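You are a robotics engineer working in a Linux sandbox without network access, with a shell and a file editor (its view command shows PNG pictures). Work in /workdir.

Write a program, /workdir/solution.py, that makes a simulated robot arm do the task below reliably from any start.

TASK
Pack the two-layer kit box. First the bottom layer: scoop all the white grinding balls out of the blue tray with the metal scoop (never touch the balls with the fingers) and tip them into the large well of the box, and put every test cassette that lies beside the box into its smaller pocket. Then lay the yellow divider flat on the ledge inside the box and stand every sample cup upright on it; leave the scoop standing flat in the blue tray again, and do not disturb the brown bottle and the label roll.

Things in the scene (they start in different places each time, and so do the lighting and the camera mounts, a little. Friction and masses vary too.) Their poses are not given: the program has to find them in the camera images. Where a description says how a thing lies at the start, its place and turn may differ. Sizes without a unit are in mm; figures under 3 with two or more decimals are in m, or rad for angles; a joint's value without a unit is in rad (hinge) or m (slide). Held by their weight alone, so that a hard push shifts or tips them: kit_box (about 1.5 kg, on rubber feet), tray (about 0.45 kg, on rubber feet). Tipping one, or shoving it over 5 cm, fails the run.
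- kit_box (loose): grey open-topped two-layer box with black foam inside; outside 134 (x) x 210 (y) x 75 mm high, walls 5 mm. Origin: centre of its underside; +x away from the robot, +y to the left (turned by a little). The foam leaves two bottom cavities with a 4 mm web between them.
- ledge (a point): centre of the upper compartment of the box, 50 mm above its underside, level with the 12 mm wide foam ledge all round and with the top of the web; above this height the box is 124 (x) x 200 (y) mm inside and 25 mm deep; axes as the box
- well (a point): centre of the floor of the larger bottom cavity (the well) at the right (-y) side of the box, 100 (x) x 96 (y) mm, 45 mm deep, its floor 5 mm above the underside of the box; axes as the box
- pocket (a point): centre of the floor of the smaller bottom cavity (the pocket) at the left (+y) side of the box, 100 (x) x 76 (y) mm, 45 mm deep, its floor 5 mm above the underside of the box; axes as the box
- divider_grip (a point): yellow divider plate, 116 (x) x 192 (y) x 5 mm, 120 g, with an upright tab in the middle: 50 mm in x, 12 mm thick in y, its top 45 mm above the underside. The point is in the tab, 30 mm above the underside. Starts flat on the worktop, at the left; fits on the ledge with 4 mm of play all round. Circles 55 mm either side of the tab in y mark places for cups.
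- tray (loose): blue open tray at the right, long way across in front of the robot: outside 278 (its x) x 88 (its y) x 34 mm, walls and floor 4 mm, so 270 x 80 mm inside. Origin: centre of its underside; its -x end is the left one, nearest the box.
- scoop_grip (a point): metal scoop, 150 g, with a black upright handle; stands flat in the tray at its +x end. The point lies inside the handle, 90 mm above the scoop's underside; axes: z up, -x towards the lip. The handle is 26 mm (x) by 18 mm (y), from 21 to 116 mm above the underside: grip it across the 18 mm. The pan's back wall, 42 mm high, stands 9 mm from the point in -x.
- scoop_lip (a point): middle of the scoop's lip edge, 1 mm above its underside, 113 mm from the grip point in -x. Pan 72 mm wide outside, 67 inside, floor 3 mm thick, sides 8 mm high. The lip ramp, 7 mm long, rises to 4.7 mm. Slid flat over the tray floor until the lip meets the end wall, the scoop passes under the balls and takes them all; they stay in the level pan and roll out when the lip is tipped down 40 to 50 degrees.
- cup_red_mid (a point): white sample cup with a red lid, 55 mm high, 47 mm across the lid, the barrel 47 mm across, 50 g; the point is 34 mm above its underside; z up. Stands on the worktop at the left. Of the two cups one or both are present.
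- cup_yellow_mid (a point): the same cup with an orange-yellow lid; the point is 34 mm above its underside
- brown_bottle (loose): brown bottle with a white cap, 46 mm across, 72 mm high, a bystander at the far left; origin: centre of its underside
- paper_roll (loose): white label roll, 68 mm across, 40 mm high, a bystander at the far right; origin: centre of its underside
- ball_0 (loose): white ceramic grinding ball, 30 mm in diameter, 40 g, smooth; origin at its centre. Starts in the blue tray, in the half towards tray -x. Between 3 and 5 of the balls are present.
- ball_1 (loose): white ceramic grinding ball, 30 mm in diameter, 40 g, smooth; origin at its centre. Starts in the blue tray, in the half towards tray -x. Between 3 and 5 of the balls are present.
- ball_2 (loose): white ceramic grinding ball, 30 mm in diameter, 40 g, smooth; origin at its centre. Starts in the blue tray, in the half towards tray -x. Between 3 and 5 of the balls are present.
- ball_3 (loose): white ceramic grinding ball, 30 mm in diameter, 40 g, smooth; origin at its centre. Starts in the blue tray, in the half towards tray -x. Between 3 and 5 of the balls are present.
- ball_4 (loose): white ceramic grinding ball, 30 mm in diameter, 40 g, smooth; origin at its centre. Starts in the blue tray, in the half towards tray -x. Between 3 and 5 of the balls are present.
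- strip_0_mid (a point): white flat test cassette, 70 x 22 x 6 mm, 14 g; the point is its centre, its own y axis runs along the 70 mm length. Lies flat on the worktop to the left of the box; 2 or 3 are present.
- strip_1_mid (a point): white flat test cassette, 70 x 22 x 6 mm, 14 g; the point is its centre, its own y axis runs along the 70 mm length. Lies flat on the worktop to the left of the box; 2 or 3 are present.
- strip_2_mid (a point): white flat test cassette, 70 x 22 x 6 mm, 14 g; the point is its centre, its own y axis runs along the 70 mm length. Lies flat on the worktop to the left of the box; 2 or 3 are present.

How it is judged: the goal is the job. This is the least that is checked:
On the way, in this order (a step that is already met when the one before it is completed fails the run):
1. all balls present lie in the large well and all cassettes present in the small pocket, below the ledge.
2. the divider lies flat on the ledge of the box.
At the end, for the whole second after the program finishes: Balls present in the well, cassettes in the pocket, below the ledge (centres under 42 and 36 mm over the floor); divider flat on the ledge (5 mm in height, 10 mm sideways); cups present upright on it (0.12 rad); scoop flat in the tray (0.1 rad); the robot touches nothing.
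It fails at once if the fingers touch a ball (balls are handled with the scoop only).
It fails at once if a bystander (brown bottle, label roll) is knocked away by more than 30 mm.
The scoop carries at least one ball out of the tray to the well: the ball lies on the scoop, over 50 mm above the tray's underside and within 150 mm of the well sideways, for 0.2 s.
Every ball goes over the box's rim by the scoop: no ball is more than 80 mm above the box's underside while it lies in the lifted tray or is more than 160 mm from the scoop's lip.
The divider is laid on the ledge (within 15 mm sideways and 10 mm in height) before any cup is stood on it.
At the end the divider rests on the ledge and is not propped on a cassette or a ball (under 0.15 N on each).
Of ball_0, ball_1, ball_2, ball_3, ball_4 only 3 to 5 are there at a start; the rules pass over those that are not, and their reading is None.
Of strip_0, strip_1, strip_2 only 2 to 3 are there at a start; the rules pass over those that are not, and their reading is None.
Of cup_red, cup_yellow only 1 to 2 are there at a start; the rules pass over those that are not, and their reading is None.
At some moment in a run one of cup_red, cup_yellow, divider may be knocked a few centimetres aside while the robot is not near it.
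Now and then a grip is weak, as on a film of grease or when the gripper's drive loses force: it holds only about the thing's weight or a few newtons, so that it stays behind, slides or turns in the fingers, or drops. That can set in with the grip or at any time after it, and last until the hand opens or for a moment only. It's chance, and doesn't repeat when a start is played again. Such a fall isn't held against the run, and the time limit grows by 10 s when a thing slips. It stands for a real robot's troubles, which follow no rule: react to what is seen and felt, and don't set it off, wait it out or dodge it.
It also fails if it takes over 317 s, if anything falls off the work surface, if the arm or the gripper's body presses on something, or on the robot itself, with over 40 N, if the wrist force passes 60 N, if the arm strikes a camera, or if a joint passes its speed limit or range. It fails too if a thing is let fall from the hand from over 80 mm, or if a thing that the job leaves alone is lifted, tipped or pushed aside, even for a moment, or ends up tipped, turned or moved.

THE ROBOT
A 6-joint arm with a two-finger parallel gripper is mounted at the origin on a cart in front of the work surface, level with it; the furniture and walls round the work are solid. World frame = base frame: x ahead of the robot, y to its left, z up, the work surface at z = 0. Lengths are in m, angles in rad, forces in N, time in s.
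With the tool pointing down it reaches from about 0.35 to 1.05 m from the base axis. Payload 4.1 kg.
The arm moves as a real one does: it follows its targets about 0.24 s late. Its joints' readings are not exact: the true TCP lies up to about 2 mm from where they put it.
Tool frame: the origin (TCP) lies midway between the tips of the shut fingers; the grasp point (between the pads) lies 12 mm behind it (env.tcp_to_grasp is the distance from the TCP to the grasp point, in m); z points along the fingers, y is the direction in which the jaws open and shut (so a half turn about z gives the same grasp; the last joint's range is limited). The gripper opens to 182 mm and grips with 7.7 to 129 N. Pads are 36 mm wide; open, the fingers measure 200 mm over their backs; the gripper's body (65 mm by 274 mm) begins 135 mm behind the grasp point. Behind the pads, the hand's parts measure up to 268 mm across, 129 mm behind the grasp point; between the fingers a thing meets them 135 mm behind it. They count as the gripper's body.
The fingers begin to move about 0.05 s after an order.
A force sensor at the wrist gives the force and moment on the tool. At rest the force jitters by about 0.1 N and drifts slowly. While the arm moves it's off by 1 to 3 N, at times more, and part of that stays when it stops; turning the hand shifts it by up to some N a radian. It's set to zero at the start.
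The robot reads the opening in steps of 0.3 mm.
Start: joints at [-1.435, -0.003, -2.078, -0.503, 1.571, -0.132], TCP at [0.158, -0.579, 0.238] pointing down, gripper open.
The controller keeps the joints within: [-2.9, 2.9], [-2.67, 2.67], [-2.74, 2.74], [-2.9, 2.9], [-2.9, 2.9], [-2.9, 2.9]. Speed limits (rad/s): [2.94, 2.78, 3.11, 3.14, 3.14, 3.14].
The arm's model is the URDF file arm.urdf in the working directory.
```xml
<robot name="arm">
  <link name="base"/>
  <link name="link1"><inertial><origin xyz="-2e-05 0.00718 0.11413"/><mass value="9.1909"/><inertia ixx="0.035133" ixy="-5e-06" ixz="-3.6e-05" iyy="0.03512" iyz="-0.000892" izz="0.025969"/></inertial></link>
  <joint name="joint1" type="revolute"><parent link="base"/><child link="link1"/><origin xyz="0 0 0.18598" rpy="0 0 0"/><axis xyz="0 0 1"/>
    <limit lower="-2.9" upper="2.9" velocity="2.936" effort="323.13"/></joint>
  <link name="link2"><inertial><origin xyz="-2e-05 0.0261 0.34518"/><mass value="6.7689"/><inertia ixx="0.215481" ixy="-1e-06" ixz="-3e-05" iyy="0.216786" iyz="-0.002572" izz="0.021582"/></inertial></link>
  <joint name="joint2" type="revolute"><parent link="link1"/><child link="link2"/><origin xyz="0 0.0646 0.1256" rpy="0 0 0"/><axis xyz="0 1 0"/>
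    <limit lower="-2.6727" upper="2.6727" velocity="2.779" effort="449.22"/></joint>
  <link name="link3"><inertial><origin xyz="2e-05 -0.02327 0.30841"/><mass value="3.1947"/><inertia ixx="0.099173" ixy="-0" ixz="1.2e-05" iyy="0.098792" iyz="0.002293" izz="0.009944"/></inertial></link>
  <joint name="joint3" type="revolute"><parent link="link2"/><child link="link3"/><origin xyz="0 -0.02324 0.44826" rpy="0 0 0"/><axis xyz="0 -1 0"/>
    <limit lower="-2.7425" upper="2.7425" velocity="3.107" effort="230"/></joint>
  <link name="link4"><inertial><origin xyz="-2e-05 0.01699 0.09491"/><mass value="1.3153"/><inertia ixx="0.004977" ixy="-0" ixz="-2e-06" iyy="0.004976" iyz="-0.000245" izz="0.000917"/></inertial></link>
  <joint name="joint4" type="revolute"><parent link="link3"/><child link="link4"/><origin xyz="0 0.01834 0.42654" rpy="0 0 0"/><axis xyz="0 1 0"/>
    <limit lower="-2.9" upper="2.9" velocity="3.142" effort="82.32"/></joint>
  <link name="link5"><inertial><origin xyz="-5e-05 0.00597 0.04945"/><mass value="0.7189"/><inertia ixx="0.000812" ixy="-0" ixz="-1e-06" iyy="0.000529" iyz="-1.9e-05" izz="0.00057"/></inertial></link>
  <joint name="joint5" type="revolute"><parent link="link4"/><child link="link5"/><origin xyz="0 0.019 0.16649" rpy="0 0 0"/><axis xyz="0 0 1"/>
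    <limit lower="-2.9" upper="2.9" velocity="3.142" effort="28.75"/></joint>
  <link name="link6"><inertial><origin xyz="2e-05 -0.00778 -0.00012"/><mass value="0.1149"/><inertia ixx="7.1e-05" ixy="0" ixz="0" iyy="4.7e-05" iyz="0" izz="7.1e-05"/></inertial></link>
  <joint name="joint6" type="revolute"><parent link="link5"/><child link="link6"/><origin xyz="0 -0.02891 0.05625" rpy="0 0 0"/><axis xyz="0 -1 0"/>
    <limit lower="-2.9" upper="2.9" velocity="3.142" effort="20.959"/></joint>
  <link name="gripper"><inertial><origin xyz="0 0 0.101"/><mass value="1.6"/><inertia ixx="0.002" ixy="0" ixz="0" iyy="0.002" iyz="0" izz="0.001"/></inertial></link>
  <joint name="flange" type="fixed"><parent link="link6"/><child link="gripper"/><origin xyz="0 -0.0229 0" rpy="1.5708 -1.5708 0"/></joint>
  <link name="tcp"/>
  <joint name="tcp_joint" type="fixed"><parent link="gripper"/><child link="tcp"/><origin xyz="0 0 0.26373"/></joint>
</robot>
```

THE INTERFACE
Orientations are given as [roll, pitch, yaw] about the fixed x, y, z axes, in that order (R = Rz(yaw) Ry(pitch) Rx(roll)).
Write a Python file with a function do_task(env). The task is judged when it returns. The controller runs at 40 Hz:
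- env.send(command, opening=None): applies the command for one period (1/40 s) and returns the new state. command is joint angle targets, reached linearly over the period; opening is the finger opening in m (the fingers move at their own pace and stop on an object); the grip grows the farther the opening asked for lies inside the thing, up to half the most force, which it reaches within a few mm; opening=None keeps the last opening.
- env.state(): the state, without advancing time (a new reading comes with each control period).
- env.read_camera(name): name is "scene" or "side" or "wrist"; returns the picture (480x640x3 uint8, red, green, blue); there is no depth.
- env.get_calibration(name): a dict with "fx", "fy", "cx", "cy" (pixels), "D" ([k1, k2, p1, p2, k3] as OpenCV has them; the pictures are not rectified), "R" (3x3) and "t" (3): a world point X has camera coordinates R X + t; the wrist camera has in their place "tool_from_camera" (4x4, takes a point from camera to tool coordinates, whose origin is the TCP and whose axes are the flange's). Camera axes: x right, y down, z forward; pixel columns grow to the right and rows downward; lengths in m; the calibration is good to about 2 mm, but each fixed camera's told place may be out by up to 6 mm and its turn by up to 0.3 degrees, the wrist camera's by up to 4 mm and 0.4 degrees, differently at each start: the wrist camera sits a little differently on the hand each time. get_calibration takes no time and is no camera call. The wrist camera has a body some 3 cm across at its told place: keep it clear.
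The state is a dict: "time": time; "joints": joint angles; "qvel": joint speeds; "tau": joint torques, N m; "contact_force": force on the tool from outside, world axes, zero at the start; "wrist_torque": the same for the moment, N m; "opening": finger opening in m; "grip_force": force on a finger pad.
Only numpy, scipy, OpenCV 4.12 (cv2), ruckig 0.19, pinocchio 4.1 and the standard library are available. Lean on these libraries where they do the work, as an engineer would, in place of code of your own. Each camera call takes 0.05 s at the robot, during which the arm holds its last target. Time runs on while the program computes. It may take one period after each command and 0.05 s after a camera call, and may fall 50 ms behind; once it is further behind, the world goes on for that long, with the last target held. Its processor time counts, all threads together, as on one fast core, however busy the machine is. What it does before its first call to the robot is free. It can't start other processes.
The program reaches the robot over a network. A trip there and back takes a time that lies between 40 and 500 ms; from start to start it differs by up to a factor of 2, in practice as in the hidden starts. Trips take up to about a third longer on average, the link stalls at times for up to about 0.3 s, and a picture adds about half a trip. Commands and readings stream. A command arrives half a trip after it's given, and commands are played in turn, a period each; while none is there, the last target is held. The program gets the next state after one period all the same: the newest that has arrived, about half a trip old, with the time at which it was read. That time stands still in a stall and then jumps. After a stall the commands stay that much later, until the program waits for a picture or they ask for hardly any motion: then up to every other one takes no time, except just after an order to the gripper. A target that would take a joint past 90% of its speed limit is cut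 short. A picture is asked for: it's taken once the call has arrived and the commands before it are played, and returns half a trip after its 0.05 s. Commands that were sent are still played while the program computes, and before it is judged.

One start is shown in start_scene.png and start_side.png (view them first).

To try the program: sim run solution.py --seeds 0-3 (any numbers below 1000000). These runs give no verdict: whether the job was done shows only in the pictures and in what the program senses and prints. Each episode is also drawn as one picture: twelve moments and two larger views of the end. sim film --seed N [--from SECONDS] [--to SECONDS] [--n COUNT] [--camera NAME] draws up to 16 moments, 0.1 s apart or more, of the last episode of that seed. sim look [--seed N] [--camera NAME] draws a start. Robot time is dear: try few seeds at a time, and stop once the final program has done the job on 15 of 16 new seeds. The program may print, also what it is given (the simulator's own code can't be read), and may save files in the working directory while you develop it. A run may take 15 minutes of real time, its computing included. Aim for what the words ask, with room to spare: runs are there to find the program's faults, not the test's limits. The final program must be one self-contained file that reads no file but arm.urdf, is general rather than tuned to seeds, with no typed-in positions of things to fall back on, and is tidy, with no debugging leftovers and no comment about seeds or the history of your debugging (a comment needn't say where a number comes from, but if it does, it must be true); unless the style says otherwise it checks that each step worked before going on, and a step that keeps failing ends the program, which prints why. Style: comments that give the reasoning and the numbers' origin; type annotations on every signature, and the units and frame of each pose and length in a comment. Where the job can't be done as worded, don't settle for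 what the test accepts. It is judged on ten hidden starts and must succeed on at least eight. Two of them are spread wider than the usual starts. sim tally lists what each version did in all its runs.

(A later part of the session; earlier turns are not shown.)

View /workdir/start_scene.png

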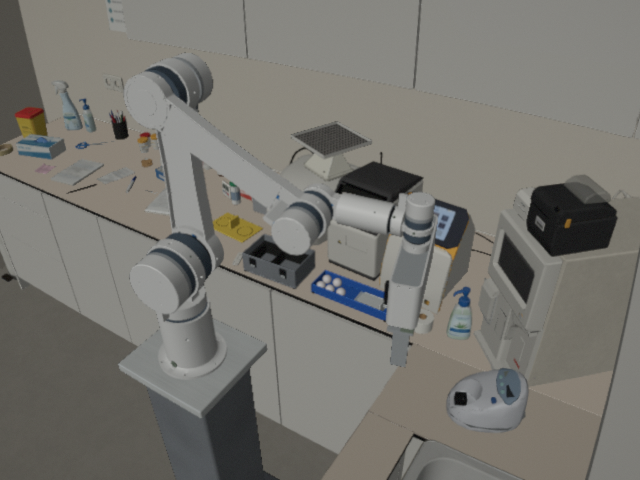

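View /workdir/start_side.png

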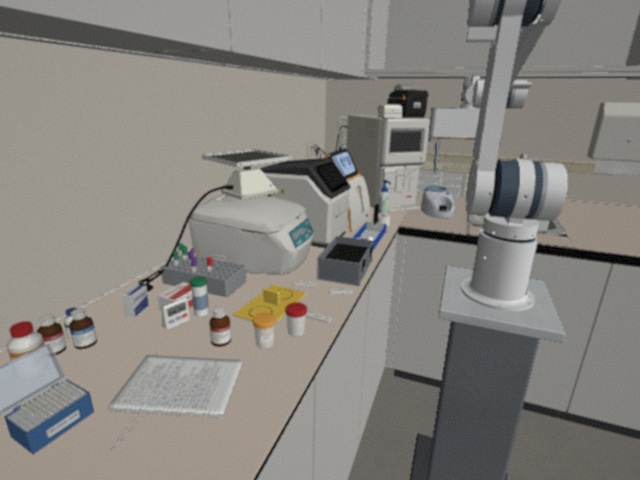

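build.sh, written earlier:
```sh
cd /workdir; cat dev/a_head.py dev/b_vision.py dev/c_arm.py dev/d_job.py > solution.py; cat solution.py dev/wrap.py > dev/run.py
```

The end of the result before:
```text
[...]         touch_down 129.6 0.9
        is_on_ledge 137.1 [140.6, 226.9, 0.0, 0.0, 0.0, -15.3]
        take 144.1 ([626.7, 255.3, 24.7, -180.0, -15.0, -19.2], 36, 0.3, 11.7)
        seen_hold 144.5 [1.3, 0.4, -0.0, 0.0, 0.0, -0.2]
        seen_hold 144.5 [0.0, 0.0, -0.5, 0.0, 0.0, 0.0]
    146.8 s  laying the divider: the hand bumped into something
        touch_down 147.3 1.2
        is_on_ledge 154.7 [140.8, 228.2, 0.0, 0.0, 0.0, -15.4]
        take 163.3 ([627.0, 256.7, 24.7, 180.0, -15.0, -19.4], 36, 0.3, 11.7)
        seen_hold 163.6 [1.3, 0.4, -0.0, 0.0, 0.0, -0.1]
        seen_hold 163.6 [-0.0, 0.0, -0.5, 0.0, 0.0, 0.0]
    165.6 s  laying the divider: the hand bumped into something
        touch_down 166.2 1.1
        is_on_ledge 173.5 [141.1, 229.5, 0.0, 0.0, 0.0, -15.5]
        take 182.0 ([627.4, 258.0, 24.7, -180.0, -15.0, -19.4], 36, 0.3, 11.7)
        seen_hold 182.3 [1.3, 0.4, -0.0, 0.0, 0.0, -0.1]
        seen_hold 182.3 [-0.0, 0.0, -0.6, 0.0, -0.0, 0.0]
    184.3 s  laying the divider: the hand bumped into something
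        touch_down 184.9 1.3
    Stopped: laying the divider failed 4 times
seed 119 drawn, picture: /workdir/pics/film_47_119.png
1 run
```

```bash
cd /workdir; python dev/rec.py 187704 125.5 131; cat > dev/t.py <<'E'
from off import *
V=views('187704')
ims=[]
for t in (70.5,119.3,122,127):
    v=near(V,t);im=show(v)
    for z,c in((0,(255,0,0)),(.17,(0,0,255))):
        cv2.polylines(im,[v.project(np.c_[CENTRIFUGE,np.full(6,z)]).astype(np.int32)],True,c)
    d=frame(.6263,.2542,0,np.radians(-19.1));cv2.polylines(im,[v.project(np.c_[footprint(d,rectangle(DIVIDER_SIZE)),np.full(4,.005)]).astype(np.int32)],True,(0,255,0))
    ims.append(im)
print(gap(footprint(d,rectangle(DIVIDER_SIZE)),CENTRIFUGE),footprint(d,rectangle(DIVIDER_SIZE)))
cv2.imwrite('/workdir/dev/z2.png',np.vstack([np.hstack(ims[:2]),np.hstack(ims[2:])])[...,::-1])
E
python dev/t.py; sim film --seed 119 --from 0 --to 130 --n 4 --camera side
```

View /workdir/dev/z2.png

View /workdir/dev/plot.png

```text
-0.048555632648081326 [[0.65  0.145]
 [0.713 0.326]
 [0.603 0.364]
 [0.54  0.182]]
picture: /workdir/pics/part_43_119.png
```

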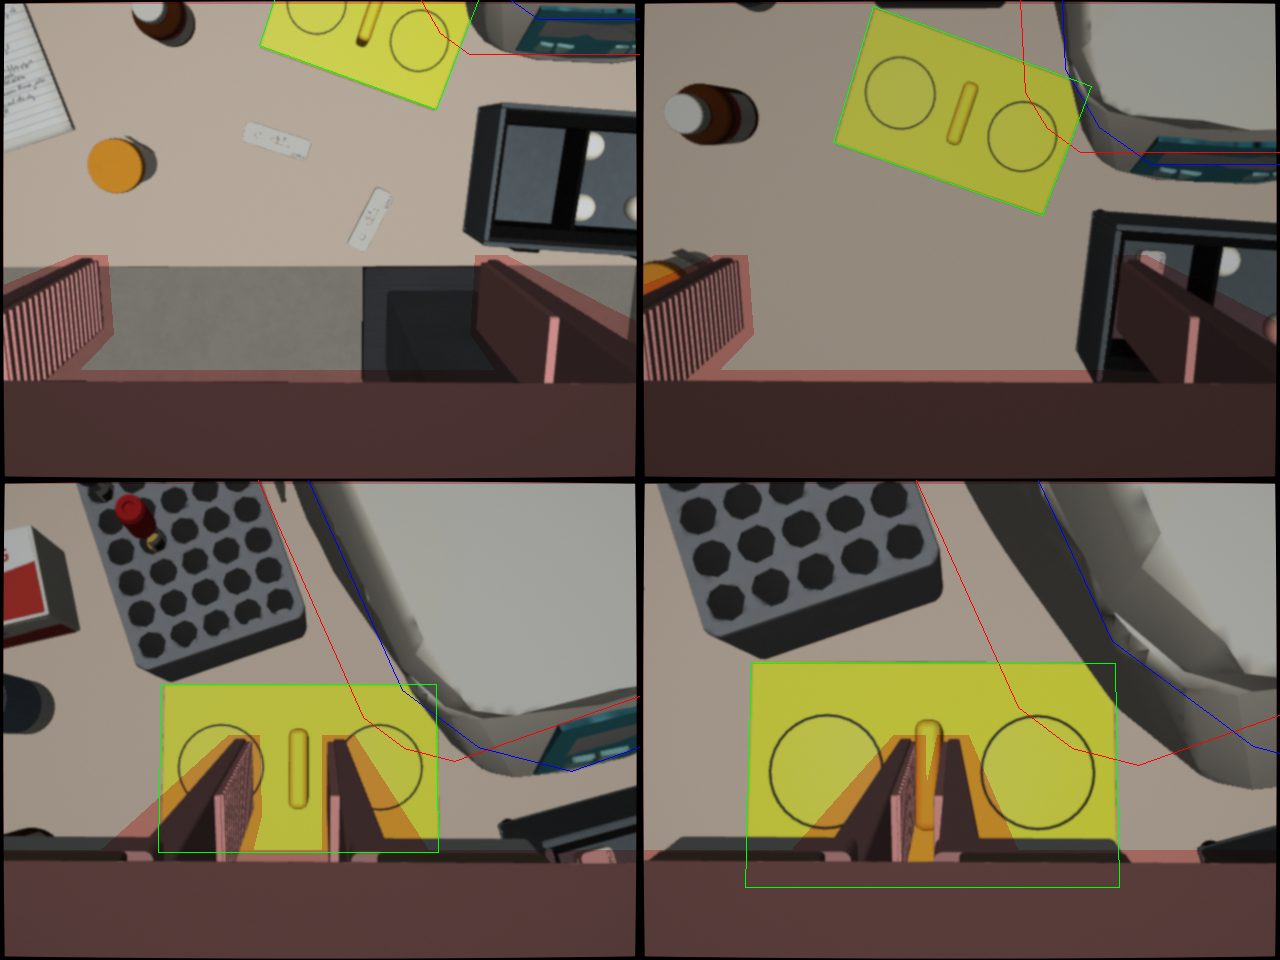

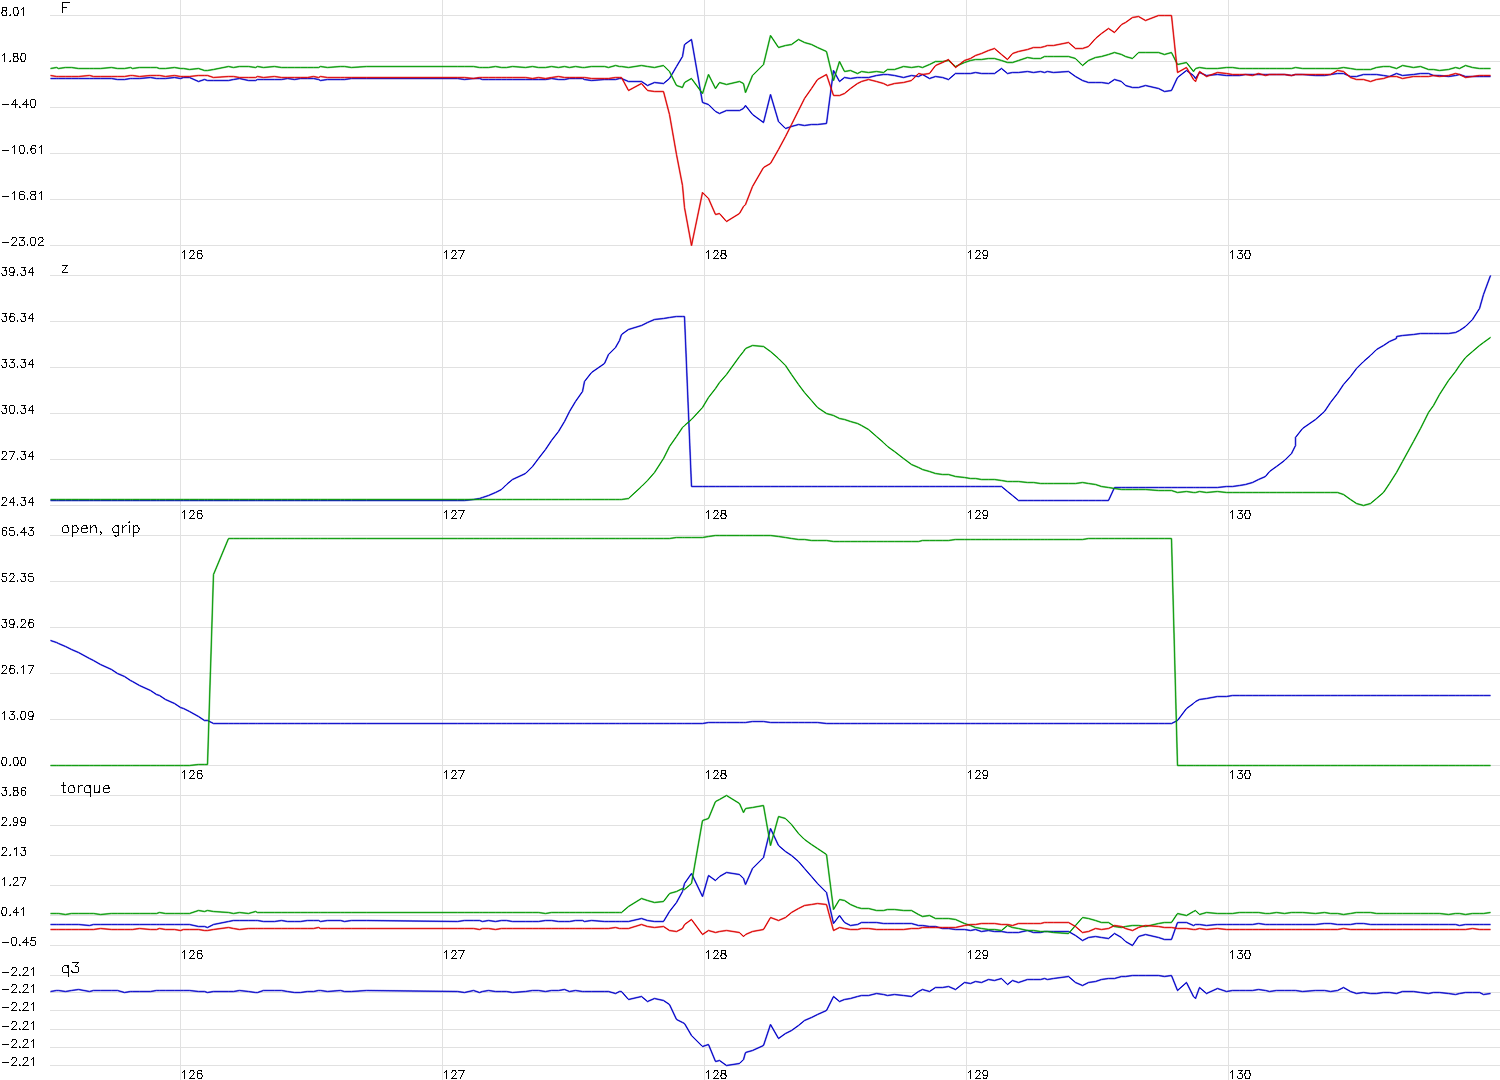

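```bash
cd /workdir; python - <<'E'
import sys
sys.path.insert(0,'/workdir/dev'); from ed import Ed
Ed('b_vision.py').r('''@dataclass
class Worktop:''','''def find_bottles(view: View) -> list[Array]:
    """World (x, y) footprints of the brown bottles, 5 mm oversize."""
    shoulder = view.bench(0.045)  # about the height of a bottle's widest visible part
    red, green, _ = shoulder.balanced().transpose(2, 0, 1)
    brown = [shoulder.hull(contour) for contour in blobs(shoulder.seen & (red < 0.6) & (green < 0.72 * red))]
    return [circle(BOTTLE_RADIUS + 0.005) + (hull.min(0) + hull.max(0)) / 2
            for hull in brown if np.ptp(hull, axis=0).min() > 0.025]


@dataclass
class Worktop:''').r('''    shoulder = view.bench(0.045)  # about the height of the bottle's widest visible part
    red, green, _ = shoulder.balanced().transpose(2, 0, 1)
    brown = [shoulder.hull(contour) for contour in blobs(shoulder.seen & (red < 0.6) & (green < 0.72 * red))]
    bystanders = [footprint(box, rectangle(BOX_SIZE))]
    bystanders += [circle(BOTTLE_RADIUS + 0.005) + (hull.min(0) + hull.max(0)) / 2
                   for hull in brown if np.ptp(hull, axis=0).min() > 0.025]
''','''    bystanders = [footprint(box, rectangle(BOX_SIZE)), *find_bottles(view)]
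''').w()
Ed('d_job.py').r('''or leaning 15 degrees towards the robot
    or the left. Leaning about the jaws' axis leaves the pads flat on the tab and moves the body by 38 mm.''',
'''or leaning towards the robot or the
    left. Leaning about the jaws' axis leaves the pads flat on the tab and moves the body 2.5 mm per degree.''').r(
"np.radians([0, 15])","np.radians([0, 15, 25])").r("(0.1 if turn else 0.0) + (0.3 if lean else 0.0))\n",'''(0.1 if turn else 0.0) + 1.2 * lean)


def way_out(divider: Array, obstacles: Sequence[Array]) -> Array:
    """Shortest world (x, y) shift in m that takes the divider (world pose) off the centrifuge's outline.

    The centrifuge bulges out over its foot, and a corner that lies under the bulge cannot be lifted. The
    shift runs towards the robot or the left, and goes only as far as keeps 5 mm from the other footprints.
    """
    shape = footprint(divider, rectangle(DIVIDER_SIZE))
    near = [(other, min(0.005, gap(shape, other))) for other in obstacles]
    shifts = [np.zeros(2)]
    for angle in np.radians(np.arange(105, 181, 15)):
        for length in np.arange(0.005, 0.081, 0.005):
            shift = length * np.array([np.cos(angle), np.sin(angle)])
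            if gap(shape + shifts[-1], CENTRIFUGE) > 0 and not shifts[-1].any():
                return shifts[0]
            if any(gap(shape + shift, other) < least for other, least in near):
                break
            shifts.append(shift)
    return max(shifts, key=lambda shift: min(gap(shape + shift, CENTRIFUGE), 0.0) - 0.1 * np.linalg.norm(shift))
''').r('''            if gap(shape + shifts[-1], CENTRIFUGE) > 0 and not shifts[-1].any():
                return shifts[0]
''','').r('''        self.stack_z = BOX_FLOOR ''','''        self.bottles: list[Array] = []  # world (x, y) footprints, from the last view of the divider
        self.stack_z = BOX_FLOOR ''').r("max(self.cups_seen, worktop.cups, key=len)","max(worktop.cups, self.cups_seen, key=len)").r(
"# world poses in the view of the worktop that had the most cups","# world poses in the last view of the worktop that had the most cups").r('''            divider, self.divider_seen = find_divider(view), find_yellow(view)
''','''            divider, self.divider_seen, self.bottles = find_divider(view), find_yellow(view), find_bottles(view)
''').between('''        self.take(grip, DIVIDER)
''','''    def park_divider''','''        obstacles = [footprint(self.box, rectangle(BOX_SIZE)), *self.bottles, *self.cup_footprints()]
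        shift = way_out(grip.thing, obstacles)
        self.take(grip, DIVIDER)
        self.divider_seen = None
        if shift.any():  # rising by 4 mm on the way, so that it does not scrape along
            self.arm.move(frame(*shift, 0.004) @ self.arm.tool, SLOW / 2)
        self.lift_off(DIVIDER)
        corners = transform(self.arm.tool @ self.hold, prism(rectangle(DIVIDER_SIZE), 0.0, DIVIDER_THICKNESS))
        self.arm.move(raised(self.arm.tool, max(0.0, CARRY_Z - corners[:, 2].min())), 2 * CAREFUL)
        # It is turned only after it has come forward, or a corner could swing into the centrifuge.
        x, y = self.box[0, 3], grip.thing[1, 3] + shift[1]
        self.arm.move(frame(x - (self.arm.tool @ self.hold)[0, 3]) @ self.arm.tool)
        self.carry(frame(x, y, CARRY_Z + 0.005, heading(self.box)))

''').r('''        need(all(gap(shape, footprint(cup, circle(LID_RADIUS))) > 0.005 for cup in self.cups_seen),
             "there is no room to grip the divider afresh")
''','''        need(all(gap(shape, cup) > 0.005 for cup in self.cup_footprints()), "no room to grip the divider afresh")
''').r('''    def cups_on_divider(self)''','''    def cup_footprints(self) -> list[Array]:
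        """World (x, y) footprints of the cups as they were last seen on the worktop."""
        return [footprint(cup, circle(LID_RADIUS)) for cup in self.cups_seen]

    def cups_on_divider(self)''').w()
E
sh dev/build.sh; python -m pyflakes solution.py; awk 'length>120' solution.py; grep -n "def lift_divider" -A38 solution.py; cat > dev/t.py <<'E'
from off import *
import glob,time
for tag in [x[-10:-4] for x in sorted(glob.glob('/workdir/dev/rec/*.pkl'))]:
    V=views(tag);ts=sorted(V);box=fit(V[ts[3]],BOX,find_box(V[ts[0]]))[0]
    for t in ts:
        v=V[t]
        if abs(v.tool[2,3]-.22)<.002 and v.tool[1,3]>.15:
            d=find_divider(v)
            if d is None: continue
            b=find_bottles(v);t0=time.time();s=way_out(d,b+[footprint(box,rectangle(BOX_SIZE))]);t0=time.time()-t0
            g=best_grip([(divider_grips(d),[])])
            print(tag,t,P(d)[[0,1,5]],[x.mean(0) for x in b],'gap',round(gap(footprint(d,rectangle(DIVIDER_SIZE)),CENTRIFUGE),3),s,round(t0,3),round(g.cost,2),round(body_gap(g.tool),3));break
E
python dev/t.py
```

```text
1318:    def lift_divider(self, grip: Grip) -> None:
1319-        """Lift the divider, and turn it to match the box in front of the instruments."""
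1320-        need(slant(grip.thing) < 0.5, "the divider leans too steeply to be gripped")  # the body would hit the box
1321-        obstacles = [footprint(self.box, rectangle(BOX_SIZE)), *self.bottles, *self.cup_footprints()]
1322-        shift = way_out(grip.thing, obstacles)
1323-        self.take(grip, DIVIDER)
1324-        self.divider_seen = None
1325-        if shift.any():  # rising by 4 mm on the way, so that it does not scrape along
1326-            self.arm.move(frame(*shift, 0.004) @ self.arm.tool, SLOW / 2)
1327-        self.lift_off(DIVIDER)
1328-        corners = transform(self.arm.tool @ self.hold, prism(rectangle(DIVIDER_SIZE), 0.0, DIVIDER_THICKNESS))
1329-        self.arm.move(raised(self.arm.tool, max(0.0, CARRY_Z - corners[:, 2].min())), 2 * CAREFUL)
1330-        # It is turned only after it has come forward, or a corner could swing into the centrifuge.
1331-        x, y = self.box[0, 3], grip.thing[1, 3] + shift[1]
1332-        self.arm.move(frame(x - (self.arm.tool @ self.hold)[0, 3]) @ self.arm.tool)
1333-        self.carry(frame(x, y, CARRY_Z + 0.005, heading(self.box)))
1334-
1335-    def park_divider(self, grip: Grip) -> None:
1336-        """Put the divider down beside the box, where it can be gripped across the tab.
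1337-
1338-        This is for a box in front of the analysers, which leave no room for the end-to-end grip.
1339-        """
1340-        place = self.box @ frame(0, (BOX_SIZE[1] + DIVIDER_SIZE[1]) / 2 + 0.015)
1341-        shape = footprint(place, rectangle(DIVIDER_SIZE))
1342-        need(all(gap(shape, cup) > 0.005 for cup in self.cup_footprints()), "no room to grip the divider afresh")
1343-        self.lift_divider(grip)
1344-        self.carry(raised(place, CARRY_Z))
1345-        self.set_down(place, 0.015)
1346-        self.arm.release(0.020)
1347-        self.arm.rise(HIGH_Z)
1348-        self.divider_seen = shape
1349-
1350-    # -- cups
1351-
1352-    def stand_cups(self) -> None:
1353-        """Stand each cup on a free circle of the divider, checking after each that it is upright there."""
1354-        standing = self.cups_on_divider()
1355-        while len(standing) < max(1, len(self.cups_seen)):
1356-            grip = self.next_grip(lambda worktop: worktop.cups, cup_grips)
187704 119.3 [626.3 254.2 -19.1] [array([0.625, 0.446])] gap -0.049 [-0.025  0.043] 0.025 0.52 0.037
287125 80.3 [577.1 302.6  -5.6] [array([0.616, 0.455])] gap 0.012 [0. 0.] 0.015 0.1 0.052
303373 127.6 [593.1 303.5  -4.7] [array([0.636, 0.461])] gap 0.004 [0. 0.] 0.016 0.1 0.053
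304438 138.9 [536.6 219.3 -31.2] [] gap 0.028 [0. 0.] 0.025 0.0 0.053
338577 133.2 [538.3 313.7  73.7] [array([0.633, 0.486])] gap 0.043 [0. 0.] 0.021 0.0 0.043
436612 120.2 [541.7 405.2 -23.4] [] gap 0.127 [0. 0.] 0.012 0.0 0.129
460470 131.1 [600.8 284.8  -4.6] [array([0.646, 0.5  ])] gap -0.016 [-0.01   0.017] 0.021 0.1 0.034
482413 130.8 [594.1 314.7  -4.3] [array([0.659, 0.461])] gap 0.015 [0. 0.] 0.016 0.1 0.065
500654 140.0 [546.5 328.1   8.4] [] gap 0.05 [0. 0.] 0.012 0.1 0.109
560359 111.9 [583.6 459.6 -15.8] [array([0.495, 0.501])] gap 0.153 [0. 0.] 0.002 0.0 0.136
594629 152.0 [605.4 353.2  12. ] [array([0.625, 0.519])] gap 0.062 [0. 0.] 0.015 0.1 0.126
```

```bash
cd /workdir; python - <<'E'
import sys
sys.path.insert(0,'/workdir/dev'); from ed import Ed
Ed('d_job.py').r("as keeps 5 mm from the other footprints","as keeps 10 mm from the other footprints").r("near = [(other, min(0.005, gap(shape, other))) for other in obstacles]","limits = [(other, min(0.010, gap(shape, other))) for other in obstacles]  # one that is nearer may stay so").r("for other, least in near)","for other, least in limits)").w()
E
sh dev/build.sh; cat > dev/t.py <<'E'
from off import *
ims=[show(near(views(a),t)) for a,t in (('304438',138.9),('436612',120.2),('500654',140))]
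cv2.imwrite('/workdir/dev/z2.png',np.hstack(ims)[...,::-1])
E
python dev/t.py; sim run dev/run.py --seeds 119 | tail -22; python dev/rec.py 187704 125 150
```

View /workdir/dev/z2.png

View /workdir/dev/plot.png

```text
        seen_hold 131.2 [0.0, -0.0, -0.5, 0.0, 0.0, 0.0]
    133.8 s  laying the divider: the tool cannot reach [0.47  0.192 0.128]
        touch_down 146.7 None
        is_on_ledge 153.8 [-18.6, 258.4, 0.0, 0.0, -0.0, 0.0]
        take 160.2 ([470.1, 298.1, 20.0, -180.0, 0.0, -3.9], 36, 0.0, 11.7)
        seen_hold 160.6 [1.5, 0.4, 0.0, 0.0, 0.0, -0.2]
        seen_hold 160.6 [0.0, -0.0, -0.6, 0.0, 0.0, 0.0]
        seen_hold 162.9 [0.0, 0.0, -1.0, 0.0, 0.0, 0.0]
        seen_hold 167.3 [0.1, 0.2, -1.2, 0.0, 0.0, 0.0]
        touch_down 174.4 None
        is_on_ledge 178.7 [-0.7, 0.6, 50.6, 0.3, 1.0, 0.0]
    178.7 s  laying the divider: done
        cups_on_divider 179.1 []
        take 188.7 ([486.2, 496.4, 22.0, 180.0, -0.0, 0.0], 65, 0.0, 46.0)
        seen_hold 189.1 [1.8, 0.7, 0.0, 0.0, -0.0, 0.0]
        seen_hold 189.1 [-0.0, 0.0, 0.0, 0.0, 0.0, 0.0]
        seen_hold 191.5 [-0.0, -0.0, -0.1, 0.0, 0.0, 0.0]
        touch_down 200.5 None
        cups_on_divider 204.7 [[-0.2, -54.7]]
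    204.7 s  standing the cups: done
seed 119 drawn, picture: /workdir/pics/film_48_119.png
1 run
```

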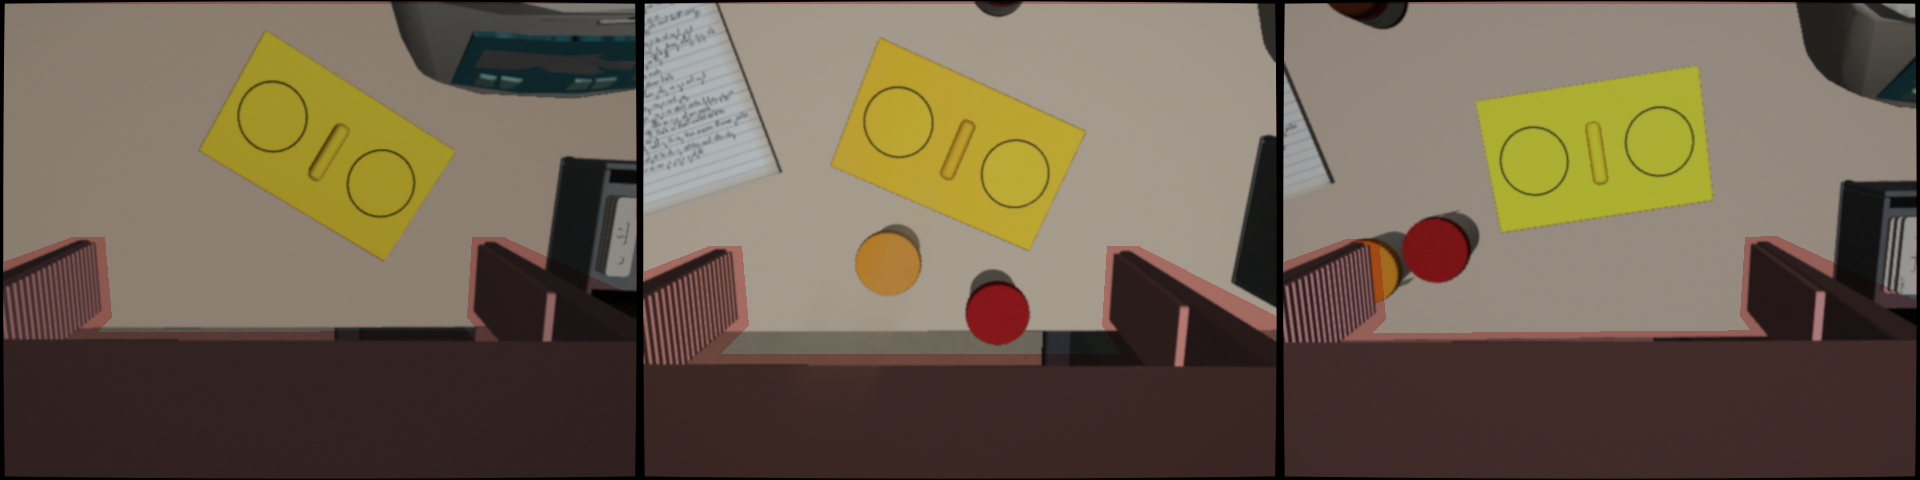

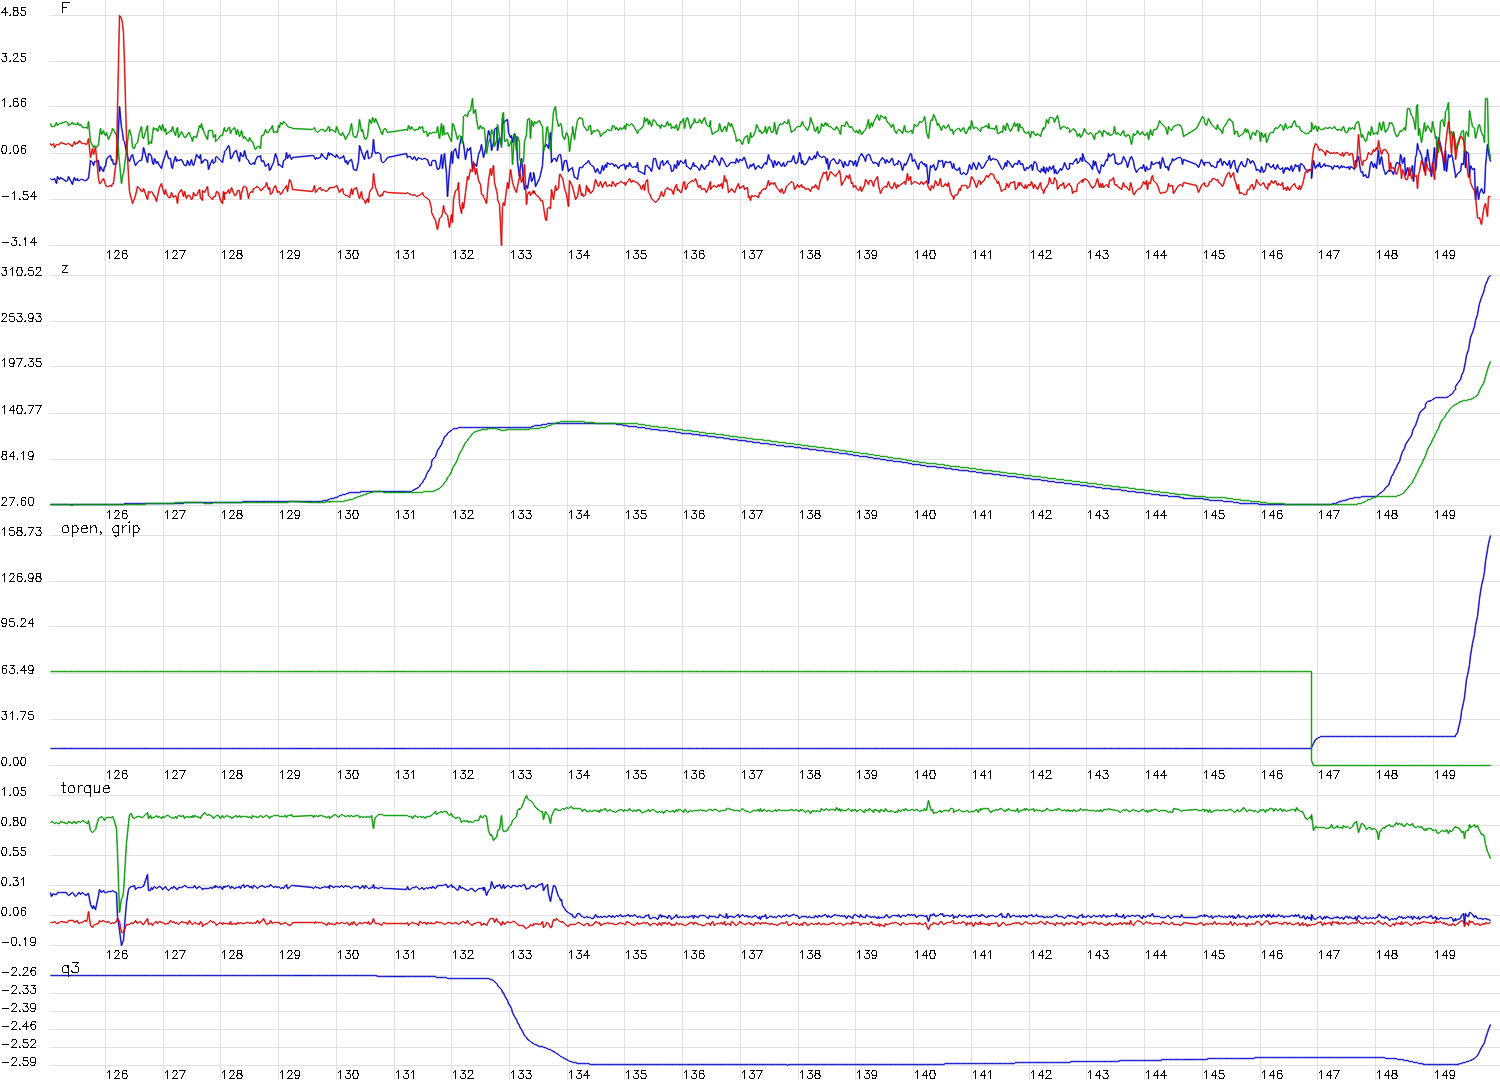

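```bash
cd /workdir; python - <<'E'
import sys
sys.path.insert(0,'/workdir/dev'); from ed import Ed
Ed('d_job.py').r("def divider_grips(divider: Array) -> Iterable[Grip]:","def divider_grips(divider: Array, leans: Sequence[float] = (0.0,)) -> Iterable[Grip]:").r(
'''or leaning towards the robot or the
    left. Leaning about the jaws' axis leaves the pads flat on the tab and moves the body 2.5 mm per degree.''',
'''or leaning by `leans` (rad) towards the
    robot or the left. Leaning about the jaws' axis leaves the pads flat on the tab.''').r(
"product(np.radians([0, 15, 25]), (","product(leans, (").r(
'''that takes the divider (world pose) off the centrifuge's outline.

    The centrifuge bulges out over its foot, and a corner that lies under the bulge cannot be lifted. The
    shift runs towards the robot or the left, and goes only as far as keeps 10 mm from the other footprints.
''','''that frees the divider (world pose) from the centrifuge.

    The centrifuge bulges out over its foot, and a corner that lies under the bulge cannot be lifted. So the
    divider is to end outside its outline, with 15 mm of room for an upright hand. The shift runs towards
    the robot or the left, and goes only as far as keeps 10 mm from the other footprints.
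''').r('''    return max(shifts, key=lambda shift: min(gap(shape + shift, CENTRIFUGE), 0.0) - 0.1 * np.linalg.norm(shift))
''','''
    def merit(shift: Array) -> float:
        hand_gap = max(body_gap(grip.tool) for grip in divider_grips(frame(*shift) @ divider))
        return min(gap(shape + shift, CENTRIFUGE), hand_gap - 0.015, 0.0) - 0.1 * float(np.linalg.norm(shift))

    return max(shifts, key=merit)
''').r('''        grip = best_grip([(divider_grips(divider), [])])
        if body_gap(ledge @ relative(divider, grip.tool)) < 0.012:
''','''        grip = best_grip([(divider_grips(divider, np.radians([0, 15, 25])), [])])
        if slant(relative(divider, grip.tool)) > 0.1:  # leaning, the arm cannot fold up enough to reach the box
            self.free_divider(grip)
            self.get_clear()
            grip = best_grip([(divider_grips(self.look_at_divider()), [])])
        if body_gap(ledge @ relative(grip.thing, grip.tool)) < 0.012:
''').between('''    def lift_divider(''','''        self.lift_off(DIVIDER)''','''    def free_divider(self, grip: Grip) -> None:
        """Grip the divider and, if it lies too close to the centrifuge, slide it away."""
        need(slant(grip.thing) < 0.5, "the divider leans too steeply to be gripped")  # the body would hit the box
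        shift = way_out(grip.thing, [footprint(self.box, rectangle(BOX_SIZE)), *self.bottles, *self.cup_footprints()])
        self.take(grip, DIVIDER)
        self.divider_seen = None
        if shift.any():  # rising by 4 mm on the way, so that it does not scrape along
            self.arm.move(frame(*shift, 0.004) @ self.arm.tool, SLOW / 2)

    def lift_divider(self, grip: Grip) -> None:
        """Lift the divider, and turn it to match the box in front of the instruments."""
        self.free_divider(grip)
''').r('''        x, y = self.box[0, 3], grip.thing[1, 3] + shift[1]
        self.arm.move(frame(x - (self.arm.tool @ self.hold)[0, 3]) @ self.arm.tool)
        self.carry(frame(x, y, CARRY_Z + 0.005, heading(self.box)))
''','''        x, y, _ = corners.mean(0)
        self.arm.move(frame(self.box[0, 3] - x) @ self.arm.tool)
        self.carry(frame(self.box[0, 3], y, CARRY_Z + 0.005, heading(self.box)))
''').w()
E
sh dev/build.sh; python -m pyflakes solution.py; awk 'length>120' solution.py; grep -n "^def divider_grips" -A42 solution.py;  grep -n "def lay_divider" -A50 solution.py; cat > dev/t.py <<'E'
from off import *
import time
box=footprint(frame(.47,.04),rectangle(BOX_SIZE));rng=np.random.default_rng(0);n=0;bad=0;lean=0
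for k in range(400):
    d=frame(rng.uniform(.53,.66),rng.uniform(.22,.36),0,rng.uniform(-1.5,1.5));f=footprint(d,rectangle(DIVIDER_SIZE))
    if gap(f,CENTRIFUGE)<-.05 or gap(f,box)<0: continue
    n+=1
    try:
        g=best_grip([(divider_grips(d,np.radians([0,15,25])),[])]);t0=time.time();s=way_out(d,[box]);t0=time.time()-t0
        if slant(g.tool)>.1: lean+=1;h=best_grip([(divider_grips(frame(*s)@d),[])])
        if body_gap(g.tool)<.012 or gap(f+s,CENTRIFUGE)<-.003: print('tight',P(d)[[0,1,5]],body_gap(g.tool),gap(f+s,CENTRIFUGE))
    except StepFailed as e: bad+=1;print(P(d),e)
print(n,bad,lean,t0)
E
python dev/t.py
```

```text
939:def divider_grips(divider: Array, leans: Sequence[float] = (0.0,)) -> Iterable[Grip]:
940-    """Grips on the tab, the fingertips 20 mm up; the plain one, upright across the tab, comes first.
941-
942-    The others keep the hand's body off the centrifuge: end to end, or leaning by `leans` (rad) towards the
943-    robot or the left. Leaning about the jaws' axis leaves the pads flat on the tab.
944-    """
945-    for lean, (turn, width) in product(leans, ((0.0, TAB_SIZE[1]), (-np.pi / 2, TAB_SIZE[0]))):
946-        yaw = heading(divider) + turn
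947-        tips = divider @ frame(0, 0, 0.020 + PAD_WIDTH / 2 * np.sin(lean), turn, -lean)
948-        tool = tips @ hand_down(0, 0, 0, half_turn_towards(yaw, 0.0) - yaw)
949-        yield Grip(divider, tool, width + 0.024, width, (0.1 if turn else 0.0) + 1.2 * lean)
950-
951-
952-def way_out(divider: Array, obstacles: Sequence[Array]) -> Array:
953-    """Shortest world (x, y) shift in m that frees the divider (world pose) from the centrifuge.
954-
955-    The centrifuge bulges out over its foot, and a corner that lies under the bulge cannot be lifted. So the
956-    divider is to end outside its outline, with 15 mm of room for an upright hand. The shift runs towards
957-    the robot or the left, and goes only as far as keeps 10 mm from the other footprints.
958-    """
959-    shape = footprint(divider, rectangle(DIVIDER_SIZE))
960-    limits = [(other, min(0.010, gap(shape, other))) for other in obstacles]  # one that is nearer may stay so
961-    shifts = [np.zeros(2)]
962-    for angle in np.radians(np.arange(105, 181, 15)):
963-        for length in np.arange(0.005, 0.081, 0.005):
964-            shift = length * np.array([np.cos(angle), np.sin(angle)])
965-            if any(gap(shape + shift, other) < least for other, least in limits):
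966-                break
967-            shifts.append(shift)
968-
969-    def merit(shift: Array) -> float:
970-        hand_gap = max(body_gap(grip.tool) for grip in divider_grips(frame(*shift) @ divider))
971-        return min(gap(shape + shift, CENTRIFUGE), hand_gap - 0.015, 0.0) - 0.1 * float(np.linalg.norm(shift))
972-
973-    return max(shifts, key=merit)
974-
975-
976-# ---------------------------------------------------------------- the job
977-
978-TRIES = 4
979-CLEAR_Z = 0.115  # m; fingertips at this height pass over the box, the bottle and the cups on the worktop
980-HIGH_Z = 0.16  # m; and at this one over the scoop's handle and the cups on the divider
981-CARRY_Z = BOX_HEIGHT + 0.020  # m; underside of a load on its way to the box
1304:    def lay_divider(self) -> None:
1305-        """Lay the divider on the ledge and check that it lies flat there."""
1306-        divider = self.look_at_divider()
1307-        if self.is_on_ledge(divider):
1308-            return
1309-        ledge = self.box @ frame(z=LEDGE_HEIGHT)
1310-        grip = best_grip([(divider_grips(divider, np.radians([0, 15, 25])), [])])
1311-        if slant(relative(divider, grip.tool)) > 0.1:  # leaning, the arm cannot fold up enough to reach the box
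1312-            self.free_divider(grip)
1313-            self.get_clear()
1314-            grip = best_grip([(divider_grips(self.look_at_divider()), [])])
1315-        if body_gap(ledge @ relative(grip.thing, grip.tool)) < 0.012:
1316-            self.park_divider(grip)
1317-            grip = next(iter(divider_grips(self.look_at_divider())))
1318-        self.lift_divider(grip)
1319-        self.carry(at_height(ledge, CARRY_Z + 0.005))
1320-        self.hold = self.seen_hold(self.arm.picture(), DIVIDER, FLAT + UPRIGHT)
1321-        self.carry(at_height(ledge, CARRY_Z), SLOW)
1322-        self.set_down(ledge, BOX_HEIGHT - LEDGE_HEIGHT + 0.006)
1323-        self.arm.release(0.020)
1324-        self.arm.rise(HIGH_Z)
1325-        divider = need(find_divider(self.arm.look_at(self.box[:3, 3], 0.20)), "the divider's outline is not clear")
1326-        need(self.is_on_ledge(divider), "the divider is not flat on the ledge")
1327-
1328-    def free_divider(self, grip: Grip) -> None:
1329-        """Grip the divider and, if it lies too close to the centrifuge, slide it away."""
1330-        need(slant(grip.thing) < 0.5, "the divider leans too steeply to be gripped")  # the body would hit the box
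1331-        shift = way_out(grip.thing, [footprint(self.box, rectangle(BOX_SIZE)), *self.bottles, *self.cup_footprints()])
1332-        self.take(grip, DIVIDER)
1333-        self.divider_seen = None
1334-        if shift.any():  # rising by 4 mm on the way, so that it does not scrape along
1335-            self.arm.move(frame(*shift, 0.004) @ self.arm.tool, SLOW / 2)
1336-
1337-    def lift_divider(self, grip: Grip) -> None:
1338-        """Lift the divider, and turn it to match the box in front of the instruments."""
1339-        self.free_divider(grip)
1340-        self.lift_off(DIVIDER)
1341-        corners = transform(self.arm.tool @ self.hold, prism(rectangle(DIVIDER_SIZE), 0.0, DIVIDER_THICKNESS))
1342-        self.arm.move(raised(self.arm.tool, max(0.0, CARRY_Z - corners[:, 2].min())), 2 * CAREFUL)
1343-        # It is turned only after it has come forward, or a corner could swing into the centrifuge.
1344-        x, y, _ = corners.mean(0)
1345-        self.arm.move(frame(self.box[0, 3] - x) @ self.arm.tool)
1346-        self.carry(frame(self.box[0, 3], y, CARRY_Z + 0.005, heading(self.box)))
1347-
1348-    def park_divider(self, grip: Grip) -> None:
1349-        """Put the divider down beside the box, where it can be gripped across the tab.
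1350-
1351-        This is for a box in front of the analysers, which leave no room for the end-to-end grip.
1352-        """
1353-        place = self.box @ frame(0, (BOX_SIZE[1] + DIVIDER_SIZE[1]) / 2 + 0.015)
1354-        shape = footprint(place, rectangle(DIVIDER_SIZE))
373 0 70 0.04917335510253906
```

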